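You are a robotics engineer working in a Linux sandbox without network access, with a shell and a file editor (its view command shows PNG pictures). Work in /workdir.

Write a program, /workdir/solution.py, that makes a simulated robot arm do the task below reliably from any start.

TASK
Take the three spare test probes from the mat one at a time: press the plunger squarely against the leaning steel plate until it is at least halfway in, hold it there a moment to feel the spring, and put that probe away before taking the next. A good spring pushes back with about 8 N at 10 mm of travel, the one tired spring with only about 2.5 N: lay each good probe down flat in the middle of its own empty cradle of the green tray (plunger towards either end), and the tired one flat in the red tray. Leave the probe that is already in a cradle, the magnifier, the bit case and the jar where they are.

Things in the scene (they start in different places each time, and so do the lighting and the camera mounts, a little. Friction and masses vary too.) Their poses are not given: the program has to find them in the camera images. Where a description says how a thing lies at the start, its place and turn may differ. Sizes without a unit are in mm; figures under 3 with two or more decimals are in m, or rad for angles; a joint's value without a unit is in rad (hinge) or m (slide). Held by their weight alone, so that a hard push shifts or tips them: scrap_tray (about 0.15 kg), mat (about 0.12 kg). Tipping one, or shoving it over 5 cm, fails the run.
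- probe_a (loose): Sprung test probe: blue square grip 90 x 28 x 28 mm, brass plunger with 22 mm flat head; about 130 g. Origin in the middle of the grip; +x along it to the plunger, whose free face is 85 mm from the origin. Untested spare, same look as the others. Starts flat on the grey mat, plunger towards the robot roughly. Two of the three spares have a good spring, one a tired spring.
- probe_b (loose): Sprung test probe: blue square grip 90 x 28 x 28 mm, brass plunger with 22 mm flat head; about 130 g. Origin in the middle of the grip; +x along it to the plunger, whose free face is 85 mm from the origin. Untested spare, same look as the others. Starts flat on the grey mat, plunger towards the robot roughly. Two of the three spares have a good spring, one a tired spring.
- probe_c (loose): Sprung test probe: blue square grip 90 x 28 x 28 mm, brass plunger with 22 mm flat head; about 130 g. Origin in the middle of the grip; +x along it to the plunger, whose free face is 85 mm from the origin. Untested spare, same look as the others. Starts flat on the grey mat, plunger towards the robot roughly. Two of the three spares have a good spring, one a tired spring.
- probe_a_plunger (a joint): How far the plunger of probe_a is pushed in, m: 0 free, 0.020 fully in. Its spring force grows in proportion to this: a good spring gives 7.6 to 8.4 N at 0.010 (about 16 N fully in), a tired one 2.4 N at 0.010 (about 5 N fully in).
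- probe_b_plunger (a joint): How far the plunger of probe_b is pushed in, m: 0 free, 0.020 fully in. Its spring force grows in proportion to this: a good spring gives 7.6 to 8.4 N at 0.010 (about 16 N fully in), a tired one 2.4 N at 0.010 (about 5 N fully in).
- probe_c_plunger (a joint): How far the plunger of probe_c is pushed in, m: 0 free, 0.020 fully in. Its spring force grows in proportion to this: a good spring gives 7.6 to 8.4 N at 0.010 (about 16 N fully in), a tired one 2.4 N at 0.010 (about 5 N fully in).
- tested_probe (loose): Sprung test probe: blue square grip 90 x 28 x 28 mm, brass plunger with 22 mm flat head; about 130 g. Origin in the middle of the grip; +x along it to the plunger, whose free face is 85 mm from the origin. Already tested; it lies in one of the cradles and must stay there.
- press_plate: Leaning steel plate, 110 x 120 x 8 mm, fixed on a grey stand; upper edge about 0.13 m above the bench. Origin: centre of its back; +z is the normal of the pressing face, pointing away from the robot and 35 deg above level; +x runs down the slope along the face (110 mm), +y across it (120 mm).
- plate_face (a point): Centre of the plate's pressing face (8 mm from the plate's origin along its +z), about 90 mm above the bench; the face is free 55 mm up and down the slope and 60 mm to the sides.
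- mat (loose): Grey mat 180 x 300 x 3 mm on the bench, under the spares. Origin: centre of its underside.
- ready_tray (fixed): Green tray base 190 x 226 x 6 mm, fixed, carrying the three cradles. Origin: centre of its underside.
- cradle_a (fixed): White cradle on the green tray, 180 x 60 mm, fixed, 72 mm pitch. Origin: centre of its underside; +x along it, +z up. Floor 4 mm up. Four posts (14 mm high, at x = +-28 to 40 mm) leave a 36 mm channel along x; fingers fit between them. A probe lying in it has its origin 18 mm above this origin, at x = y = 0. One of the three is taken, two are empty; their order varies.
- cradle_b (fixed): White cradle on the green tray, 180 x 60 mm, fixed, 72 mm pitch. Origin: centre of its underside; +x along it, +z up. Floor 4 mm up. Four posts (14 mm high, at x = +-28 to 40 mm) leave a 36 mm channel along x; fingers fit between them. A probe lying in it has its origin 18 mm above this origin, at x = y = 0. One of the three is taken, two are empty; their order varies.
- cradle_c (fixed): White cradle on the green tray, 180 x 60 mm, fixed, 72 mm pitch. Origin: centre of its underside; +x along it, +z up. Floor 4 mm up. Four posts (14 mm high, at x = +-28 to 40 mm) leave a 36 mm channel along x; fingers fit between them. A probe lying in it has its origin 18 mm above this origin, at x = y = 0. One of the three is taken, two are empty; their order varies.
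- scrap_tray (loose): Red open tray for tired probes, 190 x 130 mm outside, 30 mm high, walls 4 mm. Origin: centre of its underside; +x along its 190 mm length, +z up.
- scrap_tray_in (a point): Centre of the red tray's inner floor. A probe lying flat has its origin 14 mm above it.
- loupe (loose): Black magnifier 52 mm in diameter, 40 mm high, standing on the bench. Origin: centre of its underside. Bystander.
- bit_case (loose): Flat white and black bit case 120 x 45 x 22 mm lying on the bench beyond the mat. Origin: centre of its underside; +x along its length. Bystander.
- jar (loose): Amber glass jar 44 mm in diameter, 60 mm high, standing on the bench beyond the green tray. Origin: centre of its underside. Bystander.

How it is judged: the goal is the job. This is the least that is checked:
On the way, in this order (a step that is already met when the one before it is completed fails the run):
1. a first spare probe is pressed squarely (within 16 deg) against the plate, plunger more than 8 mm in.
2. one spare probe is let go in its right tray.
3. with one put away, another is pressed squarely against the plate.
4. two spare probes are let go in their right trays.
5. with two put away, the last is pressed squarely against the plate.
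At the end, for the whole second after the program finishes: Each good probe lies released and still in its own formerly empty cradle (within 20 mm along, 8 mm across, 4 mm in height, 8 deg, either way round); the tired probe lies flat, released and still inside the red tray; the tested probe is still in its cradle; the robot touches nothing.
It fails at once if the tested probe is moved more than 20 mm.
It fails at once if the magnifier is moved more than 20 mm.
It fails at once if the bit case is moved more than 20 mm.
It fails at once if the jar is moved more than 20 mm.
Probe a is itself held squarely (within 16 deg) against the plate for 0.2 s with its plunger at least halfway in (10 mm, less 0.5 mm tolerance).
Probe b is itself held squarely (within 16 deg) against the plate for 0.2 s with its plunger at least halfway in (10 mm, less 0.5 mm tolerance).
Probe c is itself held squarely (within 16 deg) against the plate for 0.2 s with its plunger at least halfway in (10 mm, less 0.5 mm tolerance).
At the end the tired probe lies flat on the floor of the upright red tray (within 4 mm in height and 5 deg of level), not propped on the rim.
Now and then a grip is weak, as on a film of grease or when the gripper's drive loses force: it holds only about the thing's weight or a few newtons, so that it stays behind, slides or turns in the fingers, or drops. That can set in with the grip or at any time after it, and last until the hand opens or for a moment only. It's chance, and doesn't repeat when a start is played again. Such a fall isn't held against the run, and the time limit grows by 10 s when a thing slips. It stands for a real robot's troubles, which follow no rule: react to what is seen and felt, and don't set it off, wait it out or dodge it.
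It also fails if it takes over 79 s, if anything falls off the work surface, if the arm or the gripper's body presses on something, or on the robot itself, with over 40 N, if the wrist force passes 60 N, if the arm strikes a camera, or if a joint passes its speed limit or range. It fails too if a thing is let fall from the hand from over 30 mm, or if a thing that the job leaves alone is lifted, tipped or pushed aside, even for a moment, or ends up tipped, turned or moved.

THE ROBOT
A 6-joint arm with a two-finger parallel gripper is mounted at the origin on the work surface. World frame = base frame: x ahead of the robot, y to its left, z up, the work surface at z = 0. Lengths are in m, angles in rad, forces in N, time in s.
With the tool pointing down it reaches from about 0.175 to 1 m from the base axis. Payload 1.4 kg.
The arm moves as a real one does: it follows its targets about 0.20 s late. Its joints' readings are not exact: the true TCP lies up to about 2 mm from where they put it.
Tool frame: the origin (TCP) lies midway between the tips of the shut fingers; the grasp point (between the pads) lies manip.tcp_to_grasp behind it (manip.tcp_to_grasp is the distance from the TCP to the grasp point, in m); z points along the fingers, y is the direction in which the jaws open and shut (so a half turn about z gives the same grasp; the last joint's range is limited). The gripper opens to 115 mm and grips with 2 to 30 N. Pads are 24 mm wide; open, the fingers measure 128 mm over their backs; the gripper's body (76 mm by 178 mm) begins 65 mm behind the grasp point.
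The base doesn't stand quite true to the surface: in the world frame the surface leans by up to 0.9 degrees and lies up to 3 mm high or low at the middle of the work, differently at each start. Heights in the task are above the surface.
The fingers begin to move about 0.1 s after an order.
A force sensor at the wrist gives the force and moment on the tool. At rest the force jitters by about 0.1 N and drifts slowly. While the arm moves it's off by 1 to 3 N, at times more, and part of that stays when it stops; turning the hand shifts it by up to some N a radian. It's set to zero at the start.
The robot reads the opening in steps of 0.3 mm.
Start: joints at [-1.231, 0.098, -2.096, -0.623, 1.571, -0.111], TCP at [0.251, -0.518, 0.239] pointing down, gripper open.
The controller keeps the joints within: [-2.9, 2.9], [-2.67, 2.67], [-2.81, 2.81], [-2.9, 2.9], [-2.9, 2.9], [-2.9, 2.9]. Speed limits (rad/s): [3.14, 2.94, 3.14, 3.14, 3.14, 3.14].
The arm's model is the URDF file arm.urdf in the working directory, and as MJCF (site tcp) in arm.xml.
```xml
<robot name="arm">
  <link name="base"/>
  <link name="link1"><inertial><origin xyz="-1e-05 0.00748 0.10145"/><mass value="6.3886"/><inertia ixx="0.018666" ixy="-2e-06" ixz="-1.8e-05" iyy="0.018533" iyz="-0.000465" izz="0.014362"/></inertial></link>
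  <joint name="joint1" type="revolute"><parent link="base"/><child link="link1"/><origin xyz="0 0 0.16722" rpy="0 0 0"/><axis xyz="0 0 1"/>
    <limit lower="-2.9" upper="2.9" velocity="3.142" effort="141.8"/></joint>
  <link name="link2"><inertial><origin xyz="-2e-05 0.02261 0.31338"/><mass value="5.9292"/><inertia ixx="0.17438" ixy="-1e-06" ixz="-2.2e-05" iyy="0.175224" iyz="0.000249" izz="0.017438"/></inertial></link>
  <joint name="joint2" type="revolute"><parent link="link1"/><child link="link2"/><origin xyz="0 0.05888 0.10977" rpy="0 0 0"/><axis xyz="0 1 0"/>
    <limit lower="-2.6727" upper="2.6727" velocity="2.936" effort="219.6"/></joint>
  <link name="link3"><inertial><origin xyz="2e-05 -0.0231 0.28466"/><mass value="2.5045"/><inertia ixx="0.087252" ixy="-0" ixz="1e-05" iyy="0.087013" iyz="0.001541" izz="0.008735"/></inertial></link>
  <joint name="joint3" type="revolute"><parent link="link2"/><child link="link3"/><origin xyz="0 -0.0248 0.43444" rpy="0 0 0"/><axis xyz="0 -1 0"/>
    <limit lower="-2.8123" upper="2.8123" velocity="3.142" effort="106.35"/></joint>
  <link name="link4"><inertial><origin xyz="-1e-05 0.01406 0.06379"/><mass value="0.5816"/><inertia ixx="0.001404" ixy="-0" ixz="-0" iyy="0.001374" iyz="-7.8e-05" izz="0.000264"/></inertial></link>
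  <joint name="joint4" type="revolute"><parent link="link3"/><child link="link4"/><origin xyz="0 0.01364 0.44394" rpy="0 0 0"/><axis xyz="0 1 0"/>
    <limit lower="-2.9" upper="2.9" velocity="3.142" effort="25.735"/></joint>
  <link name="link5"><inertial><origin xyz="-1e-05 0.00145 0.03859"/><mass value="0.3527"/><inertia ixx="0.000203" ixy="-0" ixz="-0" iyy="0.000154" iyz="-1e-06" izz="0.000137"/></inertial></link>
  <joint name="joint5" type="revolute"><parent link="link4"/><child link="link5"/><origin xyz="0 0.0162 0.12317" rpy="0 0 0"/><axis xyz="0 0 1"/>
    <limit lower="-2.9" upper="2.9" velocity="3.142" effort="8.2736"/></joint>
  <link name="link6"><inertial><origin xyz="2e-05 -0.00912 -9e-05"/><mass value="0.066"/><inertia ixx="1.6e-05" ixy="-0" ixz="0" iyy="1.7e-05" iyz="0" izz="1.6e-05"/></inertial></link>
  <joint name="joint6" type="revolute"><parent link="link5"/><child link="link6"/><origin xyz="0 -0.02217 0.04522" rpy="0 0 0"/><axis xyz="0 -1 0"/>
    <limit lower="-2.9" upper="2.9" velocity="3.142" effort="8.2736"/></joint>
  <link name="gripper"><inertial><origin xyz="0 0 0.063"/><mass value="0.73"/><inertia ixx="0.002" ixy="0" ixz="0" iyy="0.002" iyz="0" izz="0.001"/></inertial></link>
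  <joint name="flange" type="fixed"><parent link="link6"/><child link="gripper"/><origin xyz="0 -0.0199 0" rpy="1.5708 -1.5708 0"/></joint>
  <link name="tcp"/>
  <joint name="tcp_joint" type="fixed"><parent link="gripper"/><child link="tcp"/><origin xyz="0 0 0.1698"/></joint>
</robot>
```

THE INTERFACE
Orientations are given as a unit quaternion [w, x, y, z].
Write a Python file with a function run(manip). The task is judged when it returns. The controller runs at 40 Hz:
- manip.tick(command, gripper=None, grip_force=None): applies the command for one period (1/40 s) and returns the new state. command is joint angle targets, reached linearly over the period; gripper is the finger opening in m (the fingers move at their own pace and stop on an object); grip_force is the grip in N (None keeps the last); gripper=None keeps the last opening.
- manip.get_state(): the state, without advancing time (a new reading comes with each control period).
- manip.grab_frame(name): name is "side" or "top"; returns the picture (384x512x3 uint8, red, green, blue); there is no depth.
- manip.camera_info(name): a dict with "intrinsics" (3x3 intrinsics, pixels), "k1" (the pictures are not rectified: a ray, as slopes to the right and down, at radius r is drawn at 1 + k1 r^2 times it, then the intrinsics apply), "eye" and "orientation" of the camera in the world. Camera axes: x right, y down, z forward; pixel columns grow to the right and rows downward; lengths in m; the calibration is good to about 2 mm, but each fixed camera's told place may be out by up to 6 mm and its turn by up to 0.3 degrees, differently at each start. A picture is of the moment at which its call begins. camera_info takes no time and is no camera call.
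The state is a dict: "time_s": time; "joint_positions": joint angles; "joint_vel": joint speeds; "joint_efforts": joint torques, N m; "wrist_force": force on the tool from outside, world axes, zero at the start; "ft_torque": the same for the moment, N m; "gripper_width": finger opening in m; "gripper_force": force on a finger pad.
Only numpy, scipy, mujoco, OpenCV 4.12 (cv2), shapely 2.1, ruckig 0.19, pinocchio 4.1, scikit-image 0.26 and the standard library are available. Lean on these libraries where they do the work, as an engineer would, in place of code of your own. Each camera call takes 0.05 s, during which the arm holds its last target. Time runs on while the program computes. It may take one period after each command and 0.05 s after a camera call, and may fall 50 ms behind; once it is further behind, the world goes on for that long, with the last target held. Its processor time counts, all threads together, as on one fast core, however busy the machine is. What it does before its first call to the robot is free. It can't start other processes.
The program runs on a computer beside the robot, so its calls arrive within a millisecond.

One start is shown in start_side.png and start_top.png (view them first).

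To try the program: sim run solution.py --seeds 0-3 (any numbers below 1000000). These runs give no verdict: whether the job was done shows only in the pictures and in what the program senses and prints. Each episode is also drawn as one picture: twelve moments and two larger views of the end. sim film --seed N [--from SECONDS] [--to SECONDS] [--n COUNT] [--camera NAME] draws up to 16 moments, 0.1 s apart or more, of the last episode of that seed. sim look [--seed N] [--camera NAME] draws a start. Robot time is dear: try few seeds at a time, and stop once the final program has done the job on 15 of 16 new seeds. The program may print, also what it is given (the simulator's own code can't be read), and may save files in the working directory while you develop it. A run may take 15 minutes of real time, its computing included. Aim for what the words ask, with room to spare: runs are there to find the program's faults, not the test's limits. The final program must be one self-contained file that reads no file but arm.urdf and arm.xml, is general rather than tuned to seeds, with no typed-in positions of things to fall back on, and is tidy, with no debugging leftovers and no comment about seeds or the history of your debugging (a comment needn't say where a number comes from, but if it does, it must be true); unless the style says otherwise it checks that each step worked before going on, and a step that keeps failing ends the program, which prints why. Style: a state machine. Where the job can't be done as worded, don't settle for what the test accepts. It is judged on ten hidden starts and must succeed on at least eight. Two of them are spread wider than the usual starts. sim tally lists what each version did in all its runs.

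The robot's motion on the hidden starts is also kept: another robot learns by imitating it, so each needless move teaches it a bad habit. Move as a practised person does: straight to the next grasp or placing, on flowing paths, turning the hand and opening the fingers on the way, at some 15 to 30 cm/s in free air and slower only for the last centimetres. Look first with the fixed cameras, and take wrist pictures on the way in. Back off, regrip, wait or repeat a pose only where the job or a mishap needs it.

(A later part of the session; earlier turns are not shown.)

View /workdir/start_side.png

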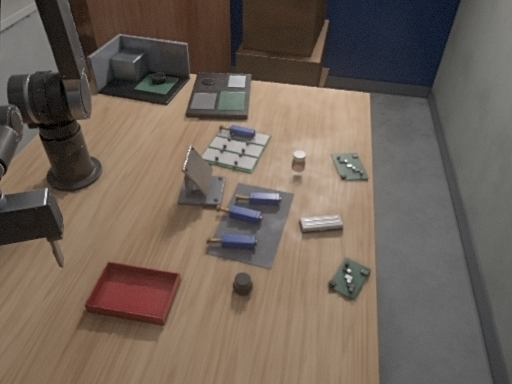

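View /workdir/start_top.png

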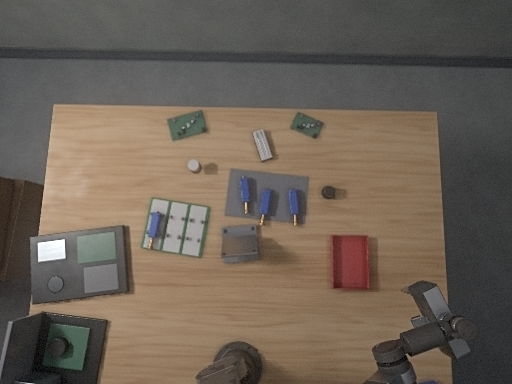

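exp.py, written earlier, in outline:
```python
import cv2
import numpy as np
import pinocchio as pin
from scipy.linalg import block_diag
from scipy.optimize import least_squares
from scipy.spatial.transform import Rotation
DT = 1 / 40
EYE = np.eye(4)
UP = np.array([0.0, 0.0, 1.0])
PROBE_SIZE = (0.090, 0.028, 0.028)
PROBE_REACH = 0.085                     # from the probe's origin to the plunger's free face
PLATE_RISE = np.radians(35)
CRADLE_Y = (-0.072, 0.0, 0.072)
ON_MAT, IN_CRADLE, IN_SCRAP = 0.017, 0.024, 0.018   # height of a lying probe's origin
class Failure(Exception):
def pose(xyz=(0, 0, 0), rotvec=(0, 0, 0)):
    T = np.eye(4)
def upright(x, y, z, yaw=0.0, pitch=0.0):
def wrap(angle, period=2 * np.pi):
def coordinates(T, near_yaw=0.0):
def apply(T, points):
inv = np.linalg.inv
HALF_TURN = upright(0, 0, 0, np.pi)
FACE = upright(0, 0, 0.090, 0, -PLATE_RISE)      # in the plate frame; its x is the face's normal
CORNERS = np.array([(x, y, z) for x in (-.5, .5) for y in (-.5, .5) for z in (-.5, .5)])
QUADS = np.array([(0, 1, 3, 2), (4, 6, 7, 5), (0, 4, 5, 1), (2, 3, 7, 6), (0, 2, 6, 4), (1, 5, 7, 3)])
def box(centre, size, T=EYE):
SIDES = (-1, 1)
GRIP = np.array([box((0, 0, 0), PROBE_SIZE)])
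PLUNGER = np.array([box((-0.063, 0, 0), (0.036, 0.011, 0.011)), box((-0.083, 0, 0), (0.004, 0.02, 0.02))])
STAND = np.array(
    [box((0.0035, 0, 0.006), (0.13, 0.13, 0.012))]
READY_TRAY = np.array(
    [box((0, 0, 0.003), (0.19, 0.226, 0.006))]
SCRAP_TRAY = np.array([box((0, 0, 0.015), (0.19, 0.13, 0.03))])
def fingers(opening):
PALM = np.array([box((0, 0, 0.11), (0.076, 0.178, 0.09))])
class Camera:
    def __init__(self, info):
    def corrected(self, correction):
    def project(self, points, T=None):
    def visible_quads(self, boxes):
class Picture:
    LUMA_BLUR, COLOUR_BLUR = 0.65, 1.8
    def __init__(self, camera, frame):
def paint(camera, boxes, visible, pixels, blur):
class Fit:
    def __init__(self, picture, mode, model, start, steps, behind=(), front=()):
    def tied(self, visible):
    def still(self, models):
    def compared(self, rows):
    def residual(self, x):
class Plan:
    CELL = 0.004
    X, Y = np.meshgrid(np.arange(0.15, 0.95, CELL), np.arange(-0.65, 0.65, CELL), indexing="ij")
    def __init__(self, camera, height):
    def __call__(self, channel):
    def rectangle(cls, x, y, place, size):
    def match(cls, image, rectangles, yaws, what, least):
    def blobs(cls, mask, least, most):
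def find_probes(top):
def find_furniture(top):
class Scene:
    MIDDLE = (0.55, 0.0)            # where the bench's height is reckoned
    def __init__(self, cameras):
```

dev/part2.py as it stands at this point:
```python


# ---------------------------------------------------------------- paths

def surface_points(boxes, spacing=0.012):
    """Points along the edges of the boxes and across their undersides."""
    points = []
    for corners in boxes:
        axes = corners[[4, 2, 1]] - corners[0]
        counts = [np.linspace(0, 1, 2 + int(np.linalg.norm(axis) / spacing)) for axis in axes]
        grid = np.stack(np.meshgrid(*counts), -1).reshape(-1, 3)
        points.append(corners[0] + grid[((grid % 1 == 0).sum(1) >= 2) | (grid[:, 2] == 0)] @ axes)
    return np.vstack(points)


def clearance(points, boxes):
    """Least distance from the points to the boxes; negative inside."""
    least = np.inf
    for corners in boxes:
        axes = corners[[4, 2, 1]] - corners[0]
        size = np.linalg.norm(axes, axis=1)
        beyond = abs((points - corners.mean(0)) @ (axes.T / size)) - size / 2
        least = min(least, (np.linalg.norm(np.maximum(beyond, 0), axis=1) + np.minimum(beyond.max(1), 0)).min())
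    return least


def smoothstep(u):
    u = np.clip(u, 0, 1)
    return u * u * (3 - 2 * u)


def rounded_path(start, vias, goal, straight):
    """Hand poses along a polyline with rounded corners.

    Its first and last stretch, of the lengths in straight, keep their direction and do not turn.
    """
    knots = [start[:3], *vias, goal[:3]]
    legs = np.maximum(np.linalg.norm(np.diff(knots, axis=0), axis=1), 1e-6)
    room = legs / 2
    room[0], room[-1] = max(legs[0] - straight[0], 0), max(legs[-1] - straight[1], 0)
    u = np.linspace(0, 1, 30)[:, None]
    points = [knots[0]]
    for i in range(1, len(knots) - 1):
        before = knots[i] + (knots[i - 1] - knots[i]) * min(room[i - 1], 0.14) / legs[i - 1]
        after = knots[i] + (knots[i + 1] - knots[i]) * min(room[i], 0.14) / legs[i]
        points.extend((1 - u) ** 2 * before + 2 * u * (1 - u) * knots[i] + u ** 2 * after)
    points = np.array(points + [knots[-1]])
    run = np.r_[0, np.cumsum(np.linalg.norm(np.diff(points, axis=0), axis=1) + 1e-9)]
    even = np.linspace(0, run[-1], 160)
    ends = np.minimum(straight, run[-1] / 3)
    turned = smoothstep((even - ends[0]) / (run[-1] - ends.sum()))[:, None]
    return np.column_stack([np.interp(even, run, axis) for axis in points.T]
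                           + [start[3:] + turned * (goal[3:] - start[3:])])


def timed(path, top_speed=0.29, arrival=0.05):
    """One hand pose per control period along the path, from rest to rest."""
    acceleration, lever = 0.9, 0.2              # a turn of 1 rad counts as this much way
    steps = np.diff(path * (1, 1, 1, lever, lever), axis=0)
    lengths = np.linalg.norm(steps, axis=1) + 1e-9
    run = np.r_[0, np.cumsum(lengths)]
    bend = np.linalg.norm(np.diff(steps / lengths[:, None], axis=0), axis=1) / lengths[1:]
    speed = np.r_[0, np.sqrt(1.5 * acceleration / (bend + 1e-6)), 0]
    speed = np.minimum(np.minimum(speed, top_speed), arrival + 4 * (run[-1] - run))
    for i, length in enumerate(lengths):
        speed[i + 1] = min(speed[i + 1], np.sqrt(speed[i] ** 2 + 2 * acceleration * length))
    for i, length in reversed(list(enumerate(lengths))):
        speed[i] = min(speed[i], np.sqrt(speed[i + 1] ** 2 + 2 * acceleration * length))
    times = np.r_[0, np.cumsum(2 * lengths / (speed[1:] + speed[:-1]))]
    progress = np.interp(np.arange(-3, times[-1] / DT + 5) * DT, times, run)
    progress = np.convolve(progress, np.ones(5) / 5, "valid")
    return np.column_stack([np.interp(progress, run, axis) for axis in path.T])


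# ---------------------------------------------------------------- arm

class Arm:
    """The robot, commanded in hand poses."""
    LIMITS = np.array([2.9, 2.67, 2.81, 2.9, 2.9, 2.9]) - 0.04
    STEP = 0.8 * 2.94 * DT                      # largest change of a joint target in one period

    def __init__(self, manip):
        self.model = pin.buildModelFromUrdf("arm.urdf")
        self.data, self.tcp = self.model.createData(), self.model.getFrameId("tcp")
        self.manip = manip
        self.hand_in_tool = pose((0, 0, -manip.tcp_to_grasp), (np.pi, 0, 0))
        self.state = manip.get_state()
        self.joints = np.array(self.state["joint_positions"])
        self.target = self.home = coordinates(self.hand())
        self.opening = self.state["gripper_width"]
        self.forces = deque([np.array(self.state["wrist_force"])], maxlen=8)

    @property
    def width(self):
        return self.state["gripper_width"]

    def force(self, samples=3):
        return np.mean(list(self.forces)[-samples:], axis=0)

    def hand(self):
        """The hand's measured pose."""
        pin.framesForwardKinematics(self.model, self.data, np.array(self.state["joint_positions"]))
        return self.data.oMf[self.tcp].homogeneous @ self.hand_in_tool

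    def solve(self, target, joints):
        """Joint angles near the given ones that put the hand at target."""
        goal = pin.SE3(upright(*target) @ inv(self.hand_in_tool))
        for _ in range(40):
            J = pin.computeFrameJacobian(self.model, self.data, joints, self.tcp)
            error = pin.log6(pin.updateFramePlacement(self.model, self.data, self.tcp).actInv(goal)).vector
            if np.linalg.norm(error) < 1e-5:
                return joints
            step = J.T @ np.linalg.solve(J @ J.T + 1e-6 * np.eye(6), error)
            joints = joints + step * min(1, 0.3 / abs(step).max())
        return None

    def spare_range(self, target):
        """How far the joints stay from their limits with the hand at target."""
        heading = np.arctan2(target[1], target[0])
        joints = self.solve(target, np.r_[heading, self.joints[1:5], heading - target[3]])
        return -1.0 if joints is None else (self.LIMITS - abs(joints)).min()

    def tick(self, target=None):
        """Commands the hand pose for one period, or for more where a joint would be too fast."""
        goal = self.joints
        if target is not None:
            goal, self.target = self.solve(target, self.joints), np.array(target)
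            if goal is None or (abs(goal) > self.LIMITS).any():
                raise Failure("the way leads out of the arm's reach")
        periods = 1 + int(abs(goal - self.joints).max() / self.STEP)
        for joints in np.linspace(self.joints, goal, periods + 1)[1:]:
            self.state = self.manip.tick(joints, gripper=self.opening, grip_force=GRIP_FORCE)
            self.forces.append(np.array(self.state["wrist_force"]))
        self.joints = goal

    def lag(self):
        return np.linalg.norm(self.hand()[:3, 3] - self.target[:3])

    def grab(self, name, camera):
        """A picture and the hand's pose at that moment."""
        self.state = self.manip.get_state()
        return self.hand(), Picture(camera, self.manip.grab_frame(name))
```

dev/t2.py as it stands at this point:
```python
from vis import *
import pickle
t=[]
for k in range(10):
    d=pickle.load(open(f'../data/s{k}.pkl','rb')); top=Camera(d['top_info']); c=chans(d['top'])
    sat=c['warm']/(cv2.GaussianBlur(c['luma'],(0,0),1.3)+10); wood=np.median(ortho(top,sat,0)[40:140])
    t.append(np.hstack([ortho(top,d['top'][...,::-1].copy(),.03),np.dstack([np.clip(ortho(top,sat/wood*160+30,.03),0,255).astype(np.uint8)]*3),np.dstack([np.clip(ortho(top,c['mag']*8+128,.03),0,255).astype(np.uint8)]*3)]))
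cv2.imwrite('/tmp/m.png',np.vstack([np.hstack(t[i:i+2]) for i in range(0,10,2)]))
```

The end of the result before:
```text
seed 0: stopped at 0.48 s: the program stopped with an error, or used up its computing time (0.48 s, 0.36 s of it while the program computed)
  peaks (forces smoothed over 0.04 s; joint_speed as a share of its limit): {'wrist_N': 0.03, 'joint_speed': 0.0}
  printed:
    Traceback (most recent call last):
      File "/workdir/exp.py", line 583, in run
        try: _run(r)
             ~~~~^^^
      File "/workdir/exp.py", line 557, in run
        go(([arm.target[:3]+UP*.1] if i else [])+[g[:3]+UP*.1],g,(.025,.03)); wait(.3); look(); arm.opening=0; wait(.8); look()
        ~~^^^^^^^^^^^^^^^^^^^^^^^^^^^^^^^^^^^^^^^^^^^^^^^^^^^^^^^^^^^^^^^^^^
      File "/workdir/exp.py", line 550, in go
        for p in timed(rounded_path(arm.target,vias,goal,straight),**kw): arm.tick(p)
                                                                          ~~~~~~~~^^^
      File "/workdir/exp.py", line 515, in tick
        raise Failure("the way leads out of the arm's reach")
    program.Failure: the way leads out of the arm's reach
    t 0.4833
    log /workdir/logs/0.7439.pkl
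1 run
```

```bash
cd /workdir; cat > dev/mock.py <<'E'
import pickle,sys,numpy as np
sys.path.insert(0,'.')
class M:
    tcp_to_grasp=.0115
    def __init__(s,k): s.d=pickle.load(open(f'data/s{k}.pkl','rb')); s.st=dict(s.d['state'])
    def get_state(s): return s.st
    def camera_info(s,n): return s.d[n+'_info']
    def grab_frame(s,n): return s.d[n]
    def tick(s,q,gripper=None,grip_force=None): s.st=dict(s.st,joint_positions=np.array(q),time_s=s.st['time_s']+.025); return s.st
if __name__=='__main__':
    import exp
    a=exp.Arm(M(0)); print(a.target,a.hand(),a.solve(a.target,a.joints),a.joints)
    m=M(0); exp._run(m); print(m.st['time_s'])
E
python3 dev/mock.py
```

```text
[ 2.50485826e-01 -5.17484685e-01  2.49937896e-01 -1.12001302e+00
  4.11946009e-04] [[ 4.35670711e-01  9.00106113e-01  1.31690729e-04  2.50485826e-01]
 [-9.00106028e-01  4.35670727e-01 -3.93922667e-04 -5.17484685e-01]
 [-4.11945996e-04  5.30849493e-05  9.99999914e-01  2.49937896e-01]
 [ 0.00000000e+00  0.00000000e+00  0.00000000e+00  1.00000000e+00]] None [-1.23140717  0.09791677 -2.09572357 -0.62242913  1.57079964 -0.11139784]
t 0.225
Traceback (most recent call last):
  File "/workdir/dev/mock.py", line 13, in <module>
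    m=M(0); exp._run(m); print(m.st['time_s'])
            ~~~~~~~~^^^
  File "/workdir/exp.py", line 557, in run
    go(([arm.target[:3]+UP*.1] if i else [])+[g[:3]+UP*.1],g,(.025,.03)); wait(.3); look(); arm.opening=0; wait(.8); look()
    ~~^^^^^^^^^^^^^^^^^^^^^^^^^^^^^^^^^^^^^^^^^^^^^^^^^^^^^^^^^^^^^^^^^^
  File "/workdir/exp.py", line 550, in go
    for p in timed(rounded_path(arm.target,vias,goal,straight),**kw): arm.tick(p)
                                                                      ~~~~~~~~^^^
  File "/workdir/exp.py", line 515, in tick
    raise Failure("the way leads out of the arm's reach")
exp.Failure: the way leads out of the arm's reach
```

```bash
cd /workdir/dev; python3 - <<'E'
s=open('part2.py').read()
s=s.replace('''            J = pin.computeFrameJacobian(self.model, self.data, joints, self.tcp)
            error = pin.log6(pin.updateFramePlacement(self.model, self.data, self.tcp).actInv(goal)).vector
            if np.linalg.norm(error) < 1e-5:
                return joints
''','''            pin.framesForwardKinematics(self.model, self.data, joints)
            error = pin.log6(self.data.oMf[self.tcp].actInv(goal)).vector
            if np.linalg.norm(error) < 1e-5:
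                return joints
            J = pin.computeFrameJacobian(self.model, self.data, joints, self.tcp)
''')
open('part2.py','w').write(s)
E
cat part1.py part2.py exp1.py rec.py > ../exp.py; cd ..; python3 dev/mock.py | tail -2 && sim run exp.py --seeds 0
```

```text
t 0.225
39.9499999999988
seed 0: ran (42.1 s, 0.42 s of it while the program computed)
  peaks (forces smoothed over 0.04 s; joint_speed as a share of its limit): {'wrist_N': 11.18, 'joint_speed': 0.49}
  printed:
    t 0.4917
    log /workdir/logs/0.7439.pkl
seed 0 drawn, picture: /workdir/pics/film_12_0.png
1 run
```

```bash
cd /workdir; python3 -c "import matplotlib; print(matplotlib.__version__)"; cat > dev/plot.py <<'E'
import sys,pickle,numpy as np,cv2,pinocchio as pin
m=pin.buildModelFromUrdf('/workdir/arm.urdf');dd=m.createData();fr=m.getFrameId('tcp')
def fk(q): pin.framesForwardKinematics(m,dd,np.array(q)); return dd.oMf[fr].homogeneous.copy()
def load(fn):
    L=pickle.load(open(fn,'rb')); T=L['ticks']; g=lambda k:np.array([s[k] for _,_,s in T])
    return dict(L=L,t=g('time_s'),F=g('wrist_force'),M=g('ft_torque'),w=g('gripper_width'),gf=g('gripper_force'),P=np.array([fk(s['joint_positions']) for _,_,s in T]),C=np.array([fk(q) for q,_,_ in T]))
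def plot(rows,fn='/tmp/m.png',W=1800,H=300):
    out=[]
    for name,t,Y in rows:
        Y=np.array(Y).reshape(len(t),-1); im=np.full((H,W,3),255,np.uint8); lo,hi=Y.min(),Y.max()+1e-9
        X=lambda x:60+(x-t.min())/(t.max()-t.min())*(W-70); Z=lambda y:H-15-(y-lo)/(hi-lo)*(H-30)
        for rng,isx in(((t.min(),t.max()),1),((lo,hi),0)):
            s=10**np.floor(np.log10((rng[1]-rng[0])/(15 if isx else 4))); s*=[k for k in(1,2,5,10) if (rng[1]-rng[0])/(s*k)<(45 if isx else 12)][0]
            for v in np.arange(np.ceil(rng[0]/s)*s,rng[1],s):
                a,b=((int(X(v)),0),(int(X(v)),H)) if isx else((0,int(Z(v))),(W,int(Z(v))))
                cv2.line(im,a,b,(220,220,220)); cv2.putText(im,'%g'%round(v,5),(a[0],H-3) if isx else a,0,.4,(0,0,0))
        for y,c in zip(Y.T,[(0,0,220),(0,150,0),(220,0,0),(0,0,0),(200,0,200)]): cv2.polylines(im,[np.int32(np.c_[X(t),Z(y)])],False,c,1,cv2.LINE_AA)
        cv2.putText(im,name,(70,15),0,.5,(0,0,0)); out.append(im)
    cv2.imwrite(fn,np.vstack(out))
if __name__=='__main__':
    d=load(sys.argv[1]); t=d['t']; s=(t>float(sys.argv[2]))&(t<float(sys.argv[3])) if len(sys.argv)>2 else t>0
    v=np.linalg.norm(np.gradient(d['P'][:,:3,3],t,axis=0),axis=1)
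    plot([('F',t[s],d['F'][s]),('M',t[s],d['M'][s]),('xyz+speed',t[s],np.c_[d['P'][s,:3,3],v[s]]),('err mm',t[s],np.clip((d['P']-d['C'])[s,:3,3]*1e3,-4,4)),('width,gf',t[s],np.c_[d['w'][s]*1e3,d['gf'][s]])])
E
python3 dev/plot.py logs/0.7439.pkl
```

View /tmp/m.png

View /workdir/pics/film_12_0.png

```text
Traceback (most recent call last):
  File "<string>", line 1, in <module>
    import matplotlib; print(matplotlib.__version__)
    ^^^^^^^^^^^^^^^^^
ModuleNotFoundError: No module named 'matplotlib'
```

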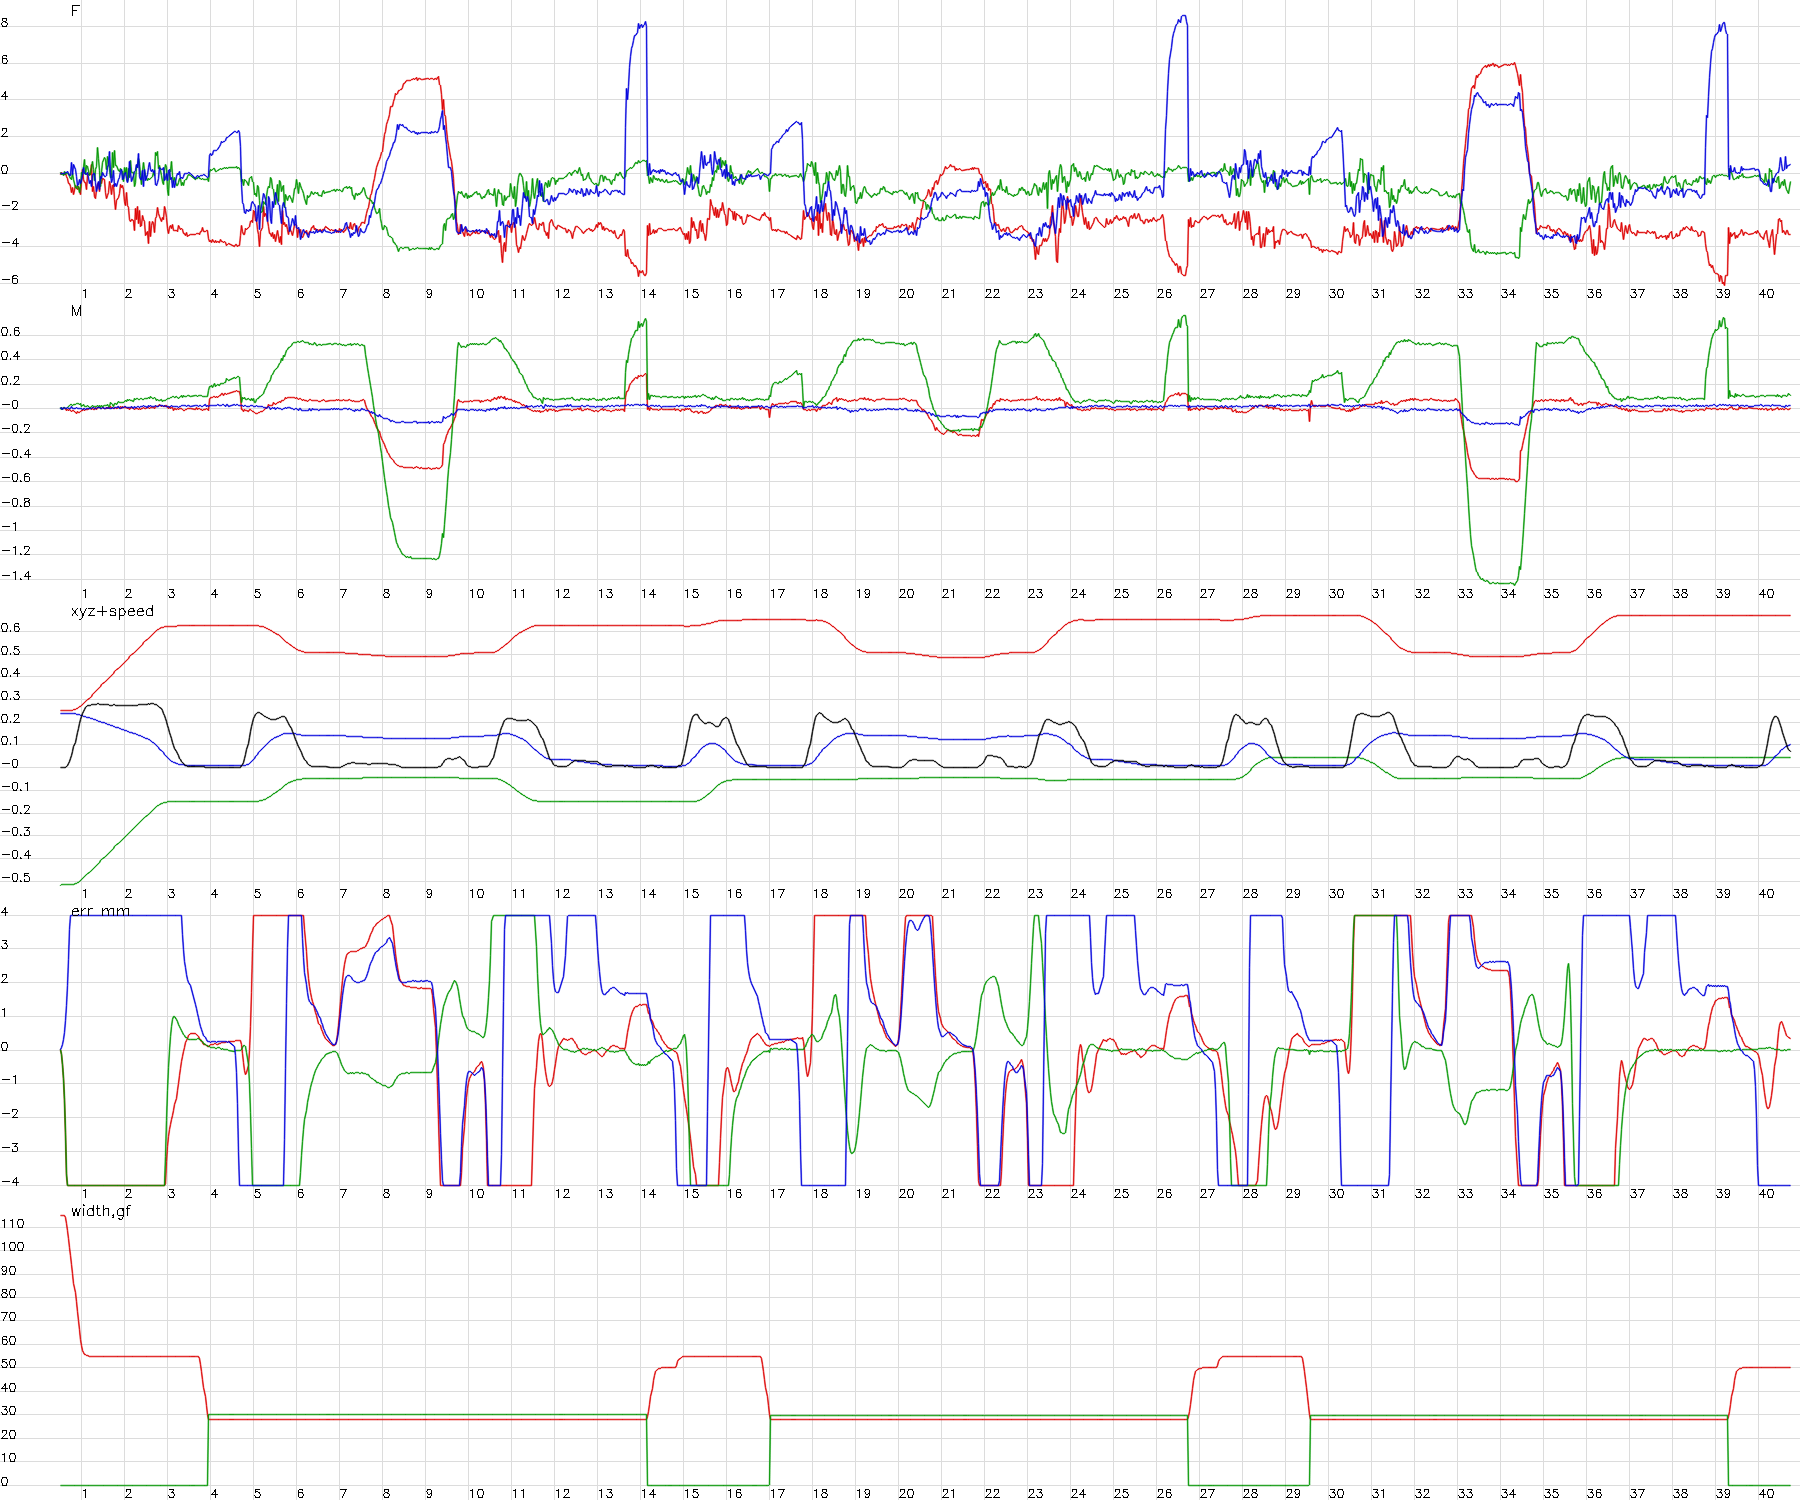

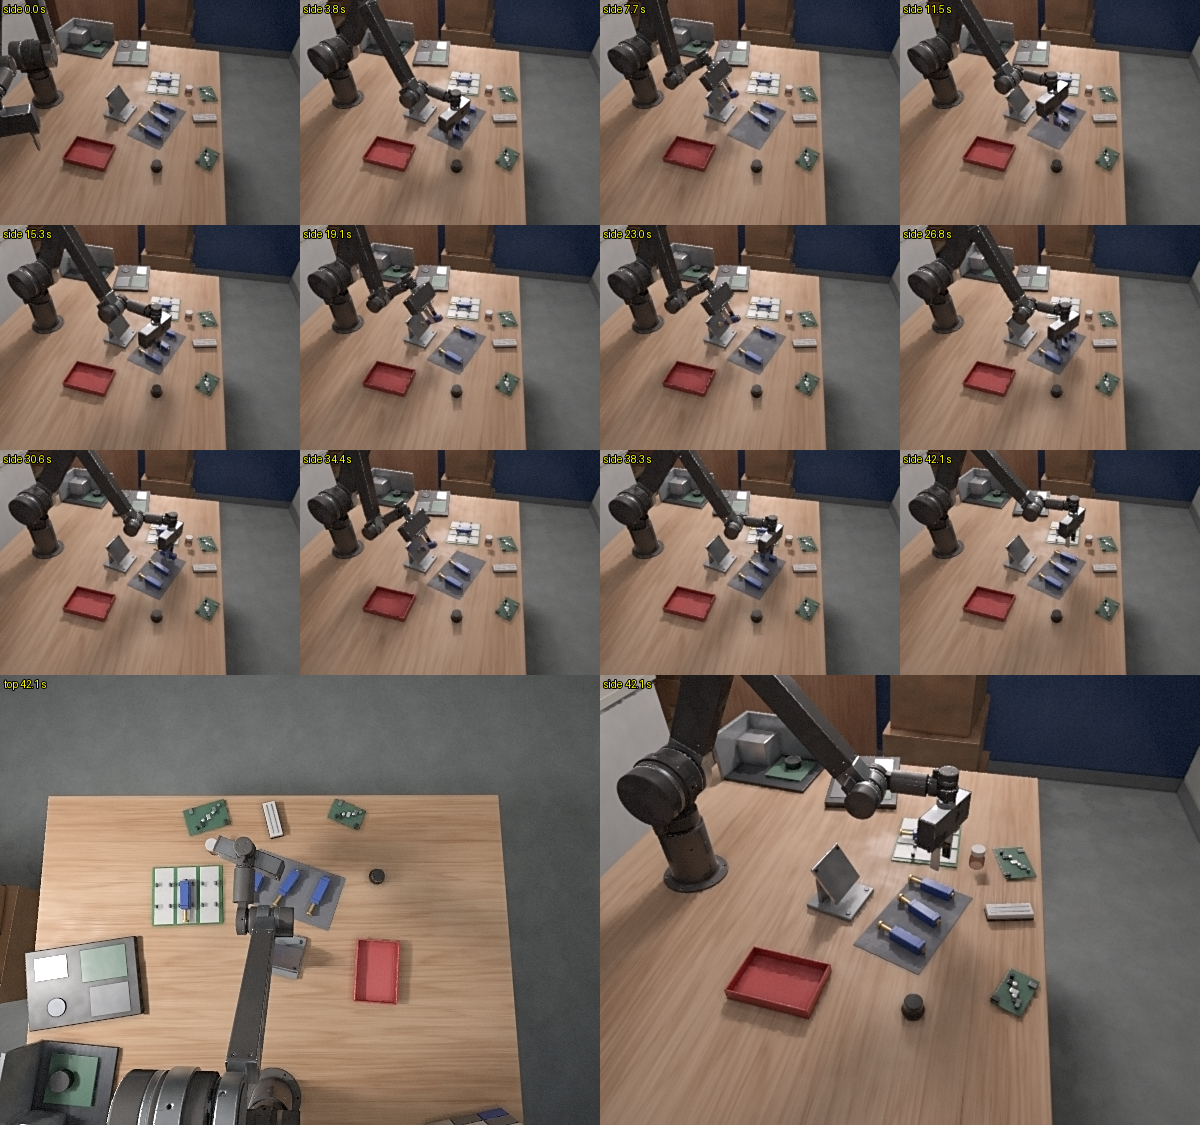

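```bash
cd /workdir/dev; cat > t7.py <<'E'
import sys; sys.path.insert(0,'..')
from exp import *; from plot import load,fk
d=load(sys.argv[1]); L=d['L']; cams={n:Camera(i) for n,i in L['info'].items()}
t={'top':[],'side':[]}
for n,st,f in L['frames'][2:26]:
    H=fk(st['joint_positions'])@pose((0,0,-.0115),(np.pi,0,0)); c=cams[n]; u=c.project(H[:3,3]+(0,0,.02)).astype(int); z=5
    im=cv2.resize(f[u[1]-35:u[1]+35,u[0]-35:u[0]+35,::-1],None,fx=z,fy=z,interpolation=cv2.INTER_CUBIC)
    if len(t[n])>=6:
      for q in c.project(apply(H,np.r_[PALM,fingers(st['gripper_width']),GRIP-(0,0,.005)])):
        for k in QUADS: cv2.polylines(im,[np.int32((q[k]-u+35.5)*z)],True,(0,0,255))
    t[n].append(im)
cv2.imwrite('/tmp/m.png',np.vstack([np.hstack(t[n][i:i+6]) for i in(0,6) for n in t]))
E
python3 t7.py ../logs/0.7439.pkl
```

View /tmp/m.png

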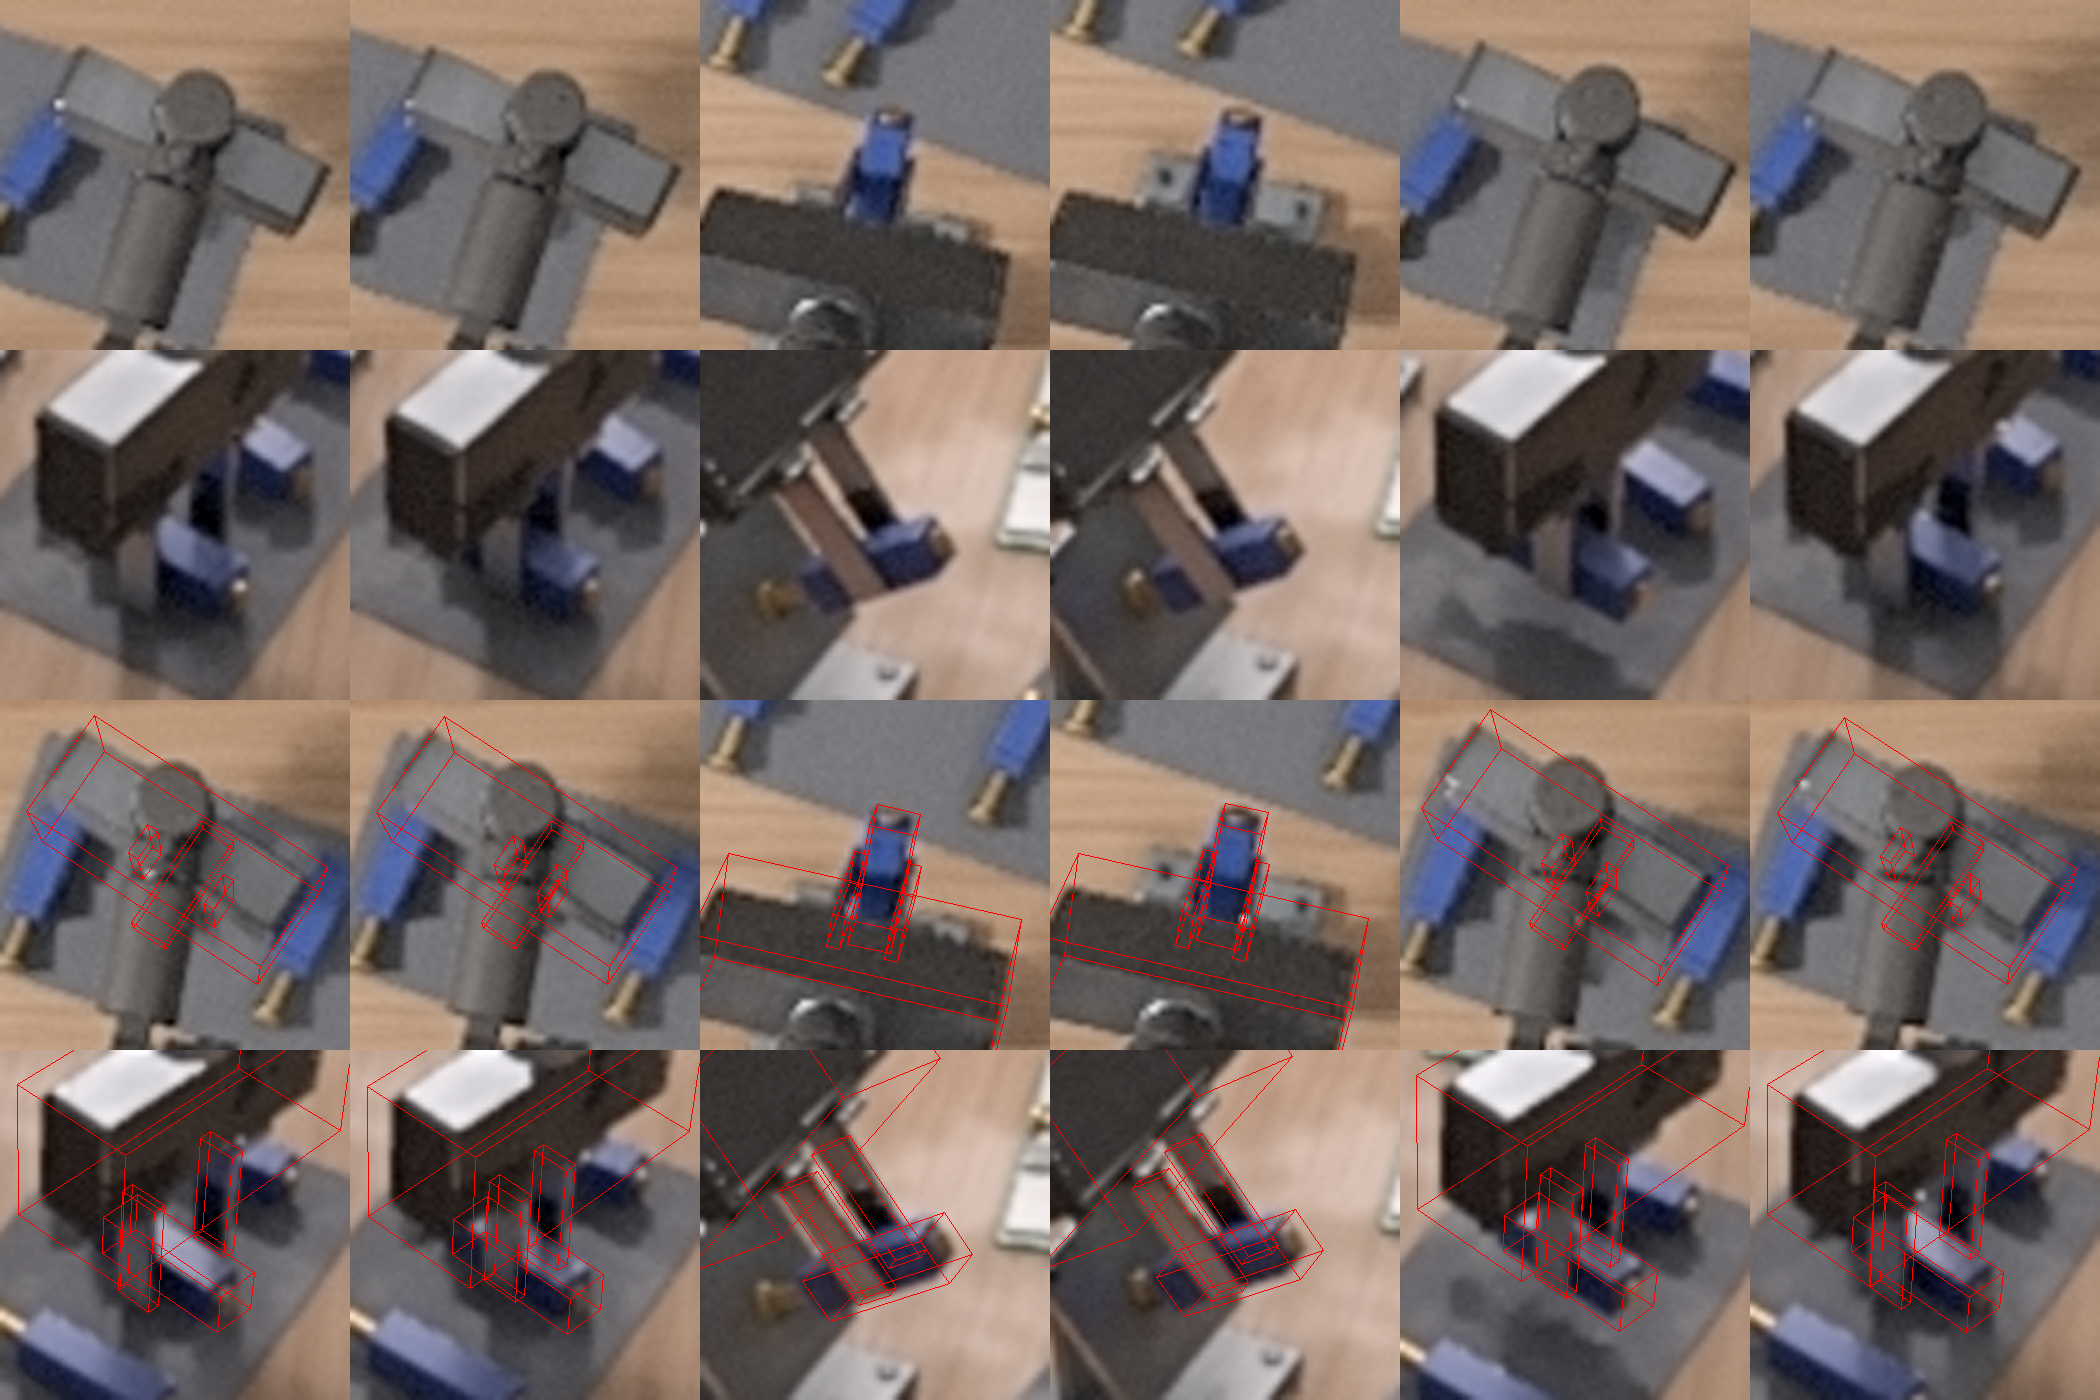

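```bash
cd /workdir/dev; cat > t8.py <<'E'
import sys; sys.path.insert(0,'..')
from exp import *; from plot import load,fk,plot
import time
np.set_printoptions(precision=1,suppress=True,linewidth=200)
d=load(sys.argv[1]); L=d['L']; cams={n:Camera(i) for n,i in L['info'].items()}
SHELL=np.array([box((0,0,.103),(.05,.178,.07))])
KN=np.array([box((.048,0,0),(.006,.011,.011))])
H2=np.array([box((-.0225,0,0),(.045,.028,.028)),box((.0225,0,0),(.045,.028,.028))])
for i,(n,st,f) in enumerate(L['frames'][2:]):
    H=fk(st['joint_positions'])@pose((0,0,-.0115),(np.pi,0,0)); pic=Picture(cams[n],f); ph=i//2%6
    if ph not in(2,3,4,1) or (n=='top' and ph not in (2,3)): continue
    fg=apply(H,fingers(st['gripper_width'])); out=[]
    for mode,m in(('magenta',GRIP),('magenta',np.r_[H2,KN]),('soft',np.r_[H2,KN]),('sharp',np.r_[H2,KN])):
        t=time.time()
        if n=='side': F=Fit(pic,mode,lambda x:apply(H@upright(x[0],0,x[1],0,x[2]),m),(0,-.005,0),(.003,.003,.04),behind=[fg[1:]],front=[fg[:1],apply(H,SHELL)]); x=F.x*(1e3,1e3,57.3)
        else: F=Fit(pic,mode,lambda x:apply(H@upright(x[0],x[1],-.005),m),(0,0),(.003,.003),behind=[fg],front=[apply(H,SHELL)]); x=F.x*1e3
        out+=[x,'c%.1f e%.2f %dms|'%(F.contrast,F.explained,(time.time()-t)*1e3)]
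    print(n,ph,*out)
t=d['t']
for a,b in((12.3,14.4),(24.8,27),(37.3,39.5)):
    s=(t>a)&(t<a+1.1);r=(t>b)&(t<b+.4); print((d['F'][s].mean(0)-d['F'][r].mean(0)).round(2).tolist(),(d['M'][s].mean(0)-d['M'][r].mean(0)).round(4).tolist())
rows=[]
for a,b in((6.8,9),(19.8,21.6),(32.4,34)):
    s=(t>a)&(t<b); n=d['P'][s][0,:3,0]; rows.append(('F vs s',-(d['P'][s,:3,3]-d['P'][s][0,:3,3])@n*1e3,(d['F'][s]-d['F'][s][:5].mean(0))@n))
plot(rows)
E
OMP_NUM_THREADS=1 python3 t8.py ../logs/0.7439.pkl | sort -s -k1,2
```

View /tmp/m.png

```text
[-0.0, -0.39, -1.17] [-0.0195, -0.0226, -0.0016]
[-0.01, 0.17, -1.07] [-0.0044, -0.0179, 0.0009]
[-0.13, 0.02, -1.08] [-0.0084, -0.0162, -0.0008]
side 1 [-1.2 -6.2 -4.2] c6.2 e0.88 36ms| [  3.2  -9.6 -12.5] c4.7 e0.89 33ms| [-0.6 -7.5 -7.8] c-32.5 e0.52 23ms| [ 7.2 -5.6 -7.8] c-5.2 e0.20 40ms|
side 1 [-2.7  1.5  3.3] c6.1 e0.77 29ms| [-3.8  1.7  4.2] c5.9 e0.76 27ms| [ -0.1  -8.9 -10.6] c-22.3 e0.46 39ms| [ 2.  -4.9 -2.5] c-3.2 e0.20 25ms|
side 1 [-9.5  4.4 -3. ] c7.4 e0.72 23ms| [-7.7  9.2  5. ] c8.1 e0.74 31ms| [ -0.  -13.7 -11.9] c-48.2 e0.53 45ms| [-2.4 -5.7 -0.1] c-33.0 e0.32 37ms|
side 2 [ 4.6 -0.9  1.8] c7.3 e0.80 23ms| [1.6 0.6 2.7] c7.0 e0.81 24ms| [0.6 1.5 0.9] c-86.6 e0.67 44ms| [ 3.2 -0.8  0.6] c-47.2 e0.37 24ms|
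side 2 [ 4.1 -0.9  1.7] c7.5 e0.80 13ms| [0.7 0.5 2.2] c7.3 e0.81 22ms| [-1.4  1.1  0.5] c-87.2 e0.67 51ms| [ 2.3 -0.8 -0.2] c-48.5 e0.36 37ms|
side 2 [ 2.8 -1.1  2. ] c7.5 e0.80 13ms| [0.8 0.  2.3] c7.3 e0.80 22ms| [1.8 0.9 0.4] c-82.5 e0.67 44ms| [ 3.  -1.2 -0.2] c-46.7 e0.37 35ms|
side 3 [ 5.7 -0.7  1.3] c7.6 e0.78 10ms| [2.5 1.  2.8] c7.2 e0.79 21ms| [-1.3  1.1  1.5] c-89.5 e0.67 47ms| [ 3.7 -0.8  0.5] c-38.5 e0.37 38ms|
side 3 [ 5.7 -1.1  0.6] c7.1 e0.77 12ms| [1.1 0.9 2.7] c6.7 e0.78 22ms| [0.6 1.  1.2] c-79.1 e0.66 47ms| [ 4.  -1.3 -0.2] c-38.4 e0.37 42ms|
side 3 [ 4.4 -1.   1.4] c7.2 e0.78 14ms| [1.8 0.4 2.6] c6.9 e0.79 20ms| [1.3 0.7 1.2] c-81.3 e0.66 43ms| [ 2.9 -1.8 -0. ] c-37.4 e0.38 34ms|
side 4 [-0.9 -5.1 -3.1] c5.6 e0.84 20ms| [-0.1 -4.9 -3.2] c5.2 e0.84 22ms| [-2.5 -1.7  0.1] c-29.0 e0.54 28ms| [ 1.7 -1.4 -1.8] c-7.4 e0.20 55ms|
side 4 [-1.8 -0.7  0.1] c5.1 e0.66 14ms| [-3.1 -0.1  1.5] c5.2 e0.66 23ms| [-3.8 -0.4  1.4] c-17.8 e0.47 26ms| [ 2.3 -2.2 -0. ] c-1.4 e0.20 27ms|
side 4 [-9.5  2.5 -4.7] c7.0 e0.54 21ms| [-5.9  7.8  5.1] c7.7 e0.60 28ms| [-3.6  0.5  4.4] c-62.1 e0.47 27ms| [-4.2 -1.   1. ] c-49.3 e0.28 34ms|
top 2 [6.3 2.5] c13.7 e0.90 12ms| [4.3 2.5] c13.5 e0.92 12ms| [2.2 2.1] c-178.0 e0.82 13ms| [-1.6  1. ] c-59.6 e0.34 15ms|
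top 2 [5.1 3.2] c12.9 e0.90 13ms| [3.4 2.9] c12.6 e0.92 13ms| [1.2 2.3] c-174.3 e0.83 15ms| [-2.9  1.8] c-60.8 e0.34 20ms|
top 2 [5.3 3.2] c13.3 e0.90 12ms| [3.7 2.8] c12.9 e0.92 12ms| [1.  2.4] c-174.1 e0.82 13ms| [-3.5  1.7] c-56.2 e0.29 21ms|
top 3 [6.4 2.8] c14.8 e0.92 12ms| [3.9 2.7] c14.8 e0.93 10ms| [4.6 2.1] c-154.2 e0.78 19ms| [-1.7  1.3] c-64.8 e0.44 13ms|
top 3 [5.4 2.8] c13.6 e0.90 16ms| [2.8 2.5] c13.6 e0.92 12ms| [3.9 2. ] c-151.8 e0.77 19ms| [-2.4  2. ] c-71.0 e0.35 14ms|
top 3 [5.  2.6] c14.2 e0.91 13ms| [2.5 2.7] c14.1 e0.92 10ms| [3.4 2.3] c-148.5 e0.76 16ms| [-2.6  1.5] c-61.2 e0.35 15ms|
```

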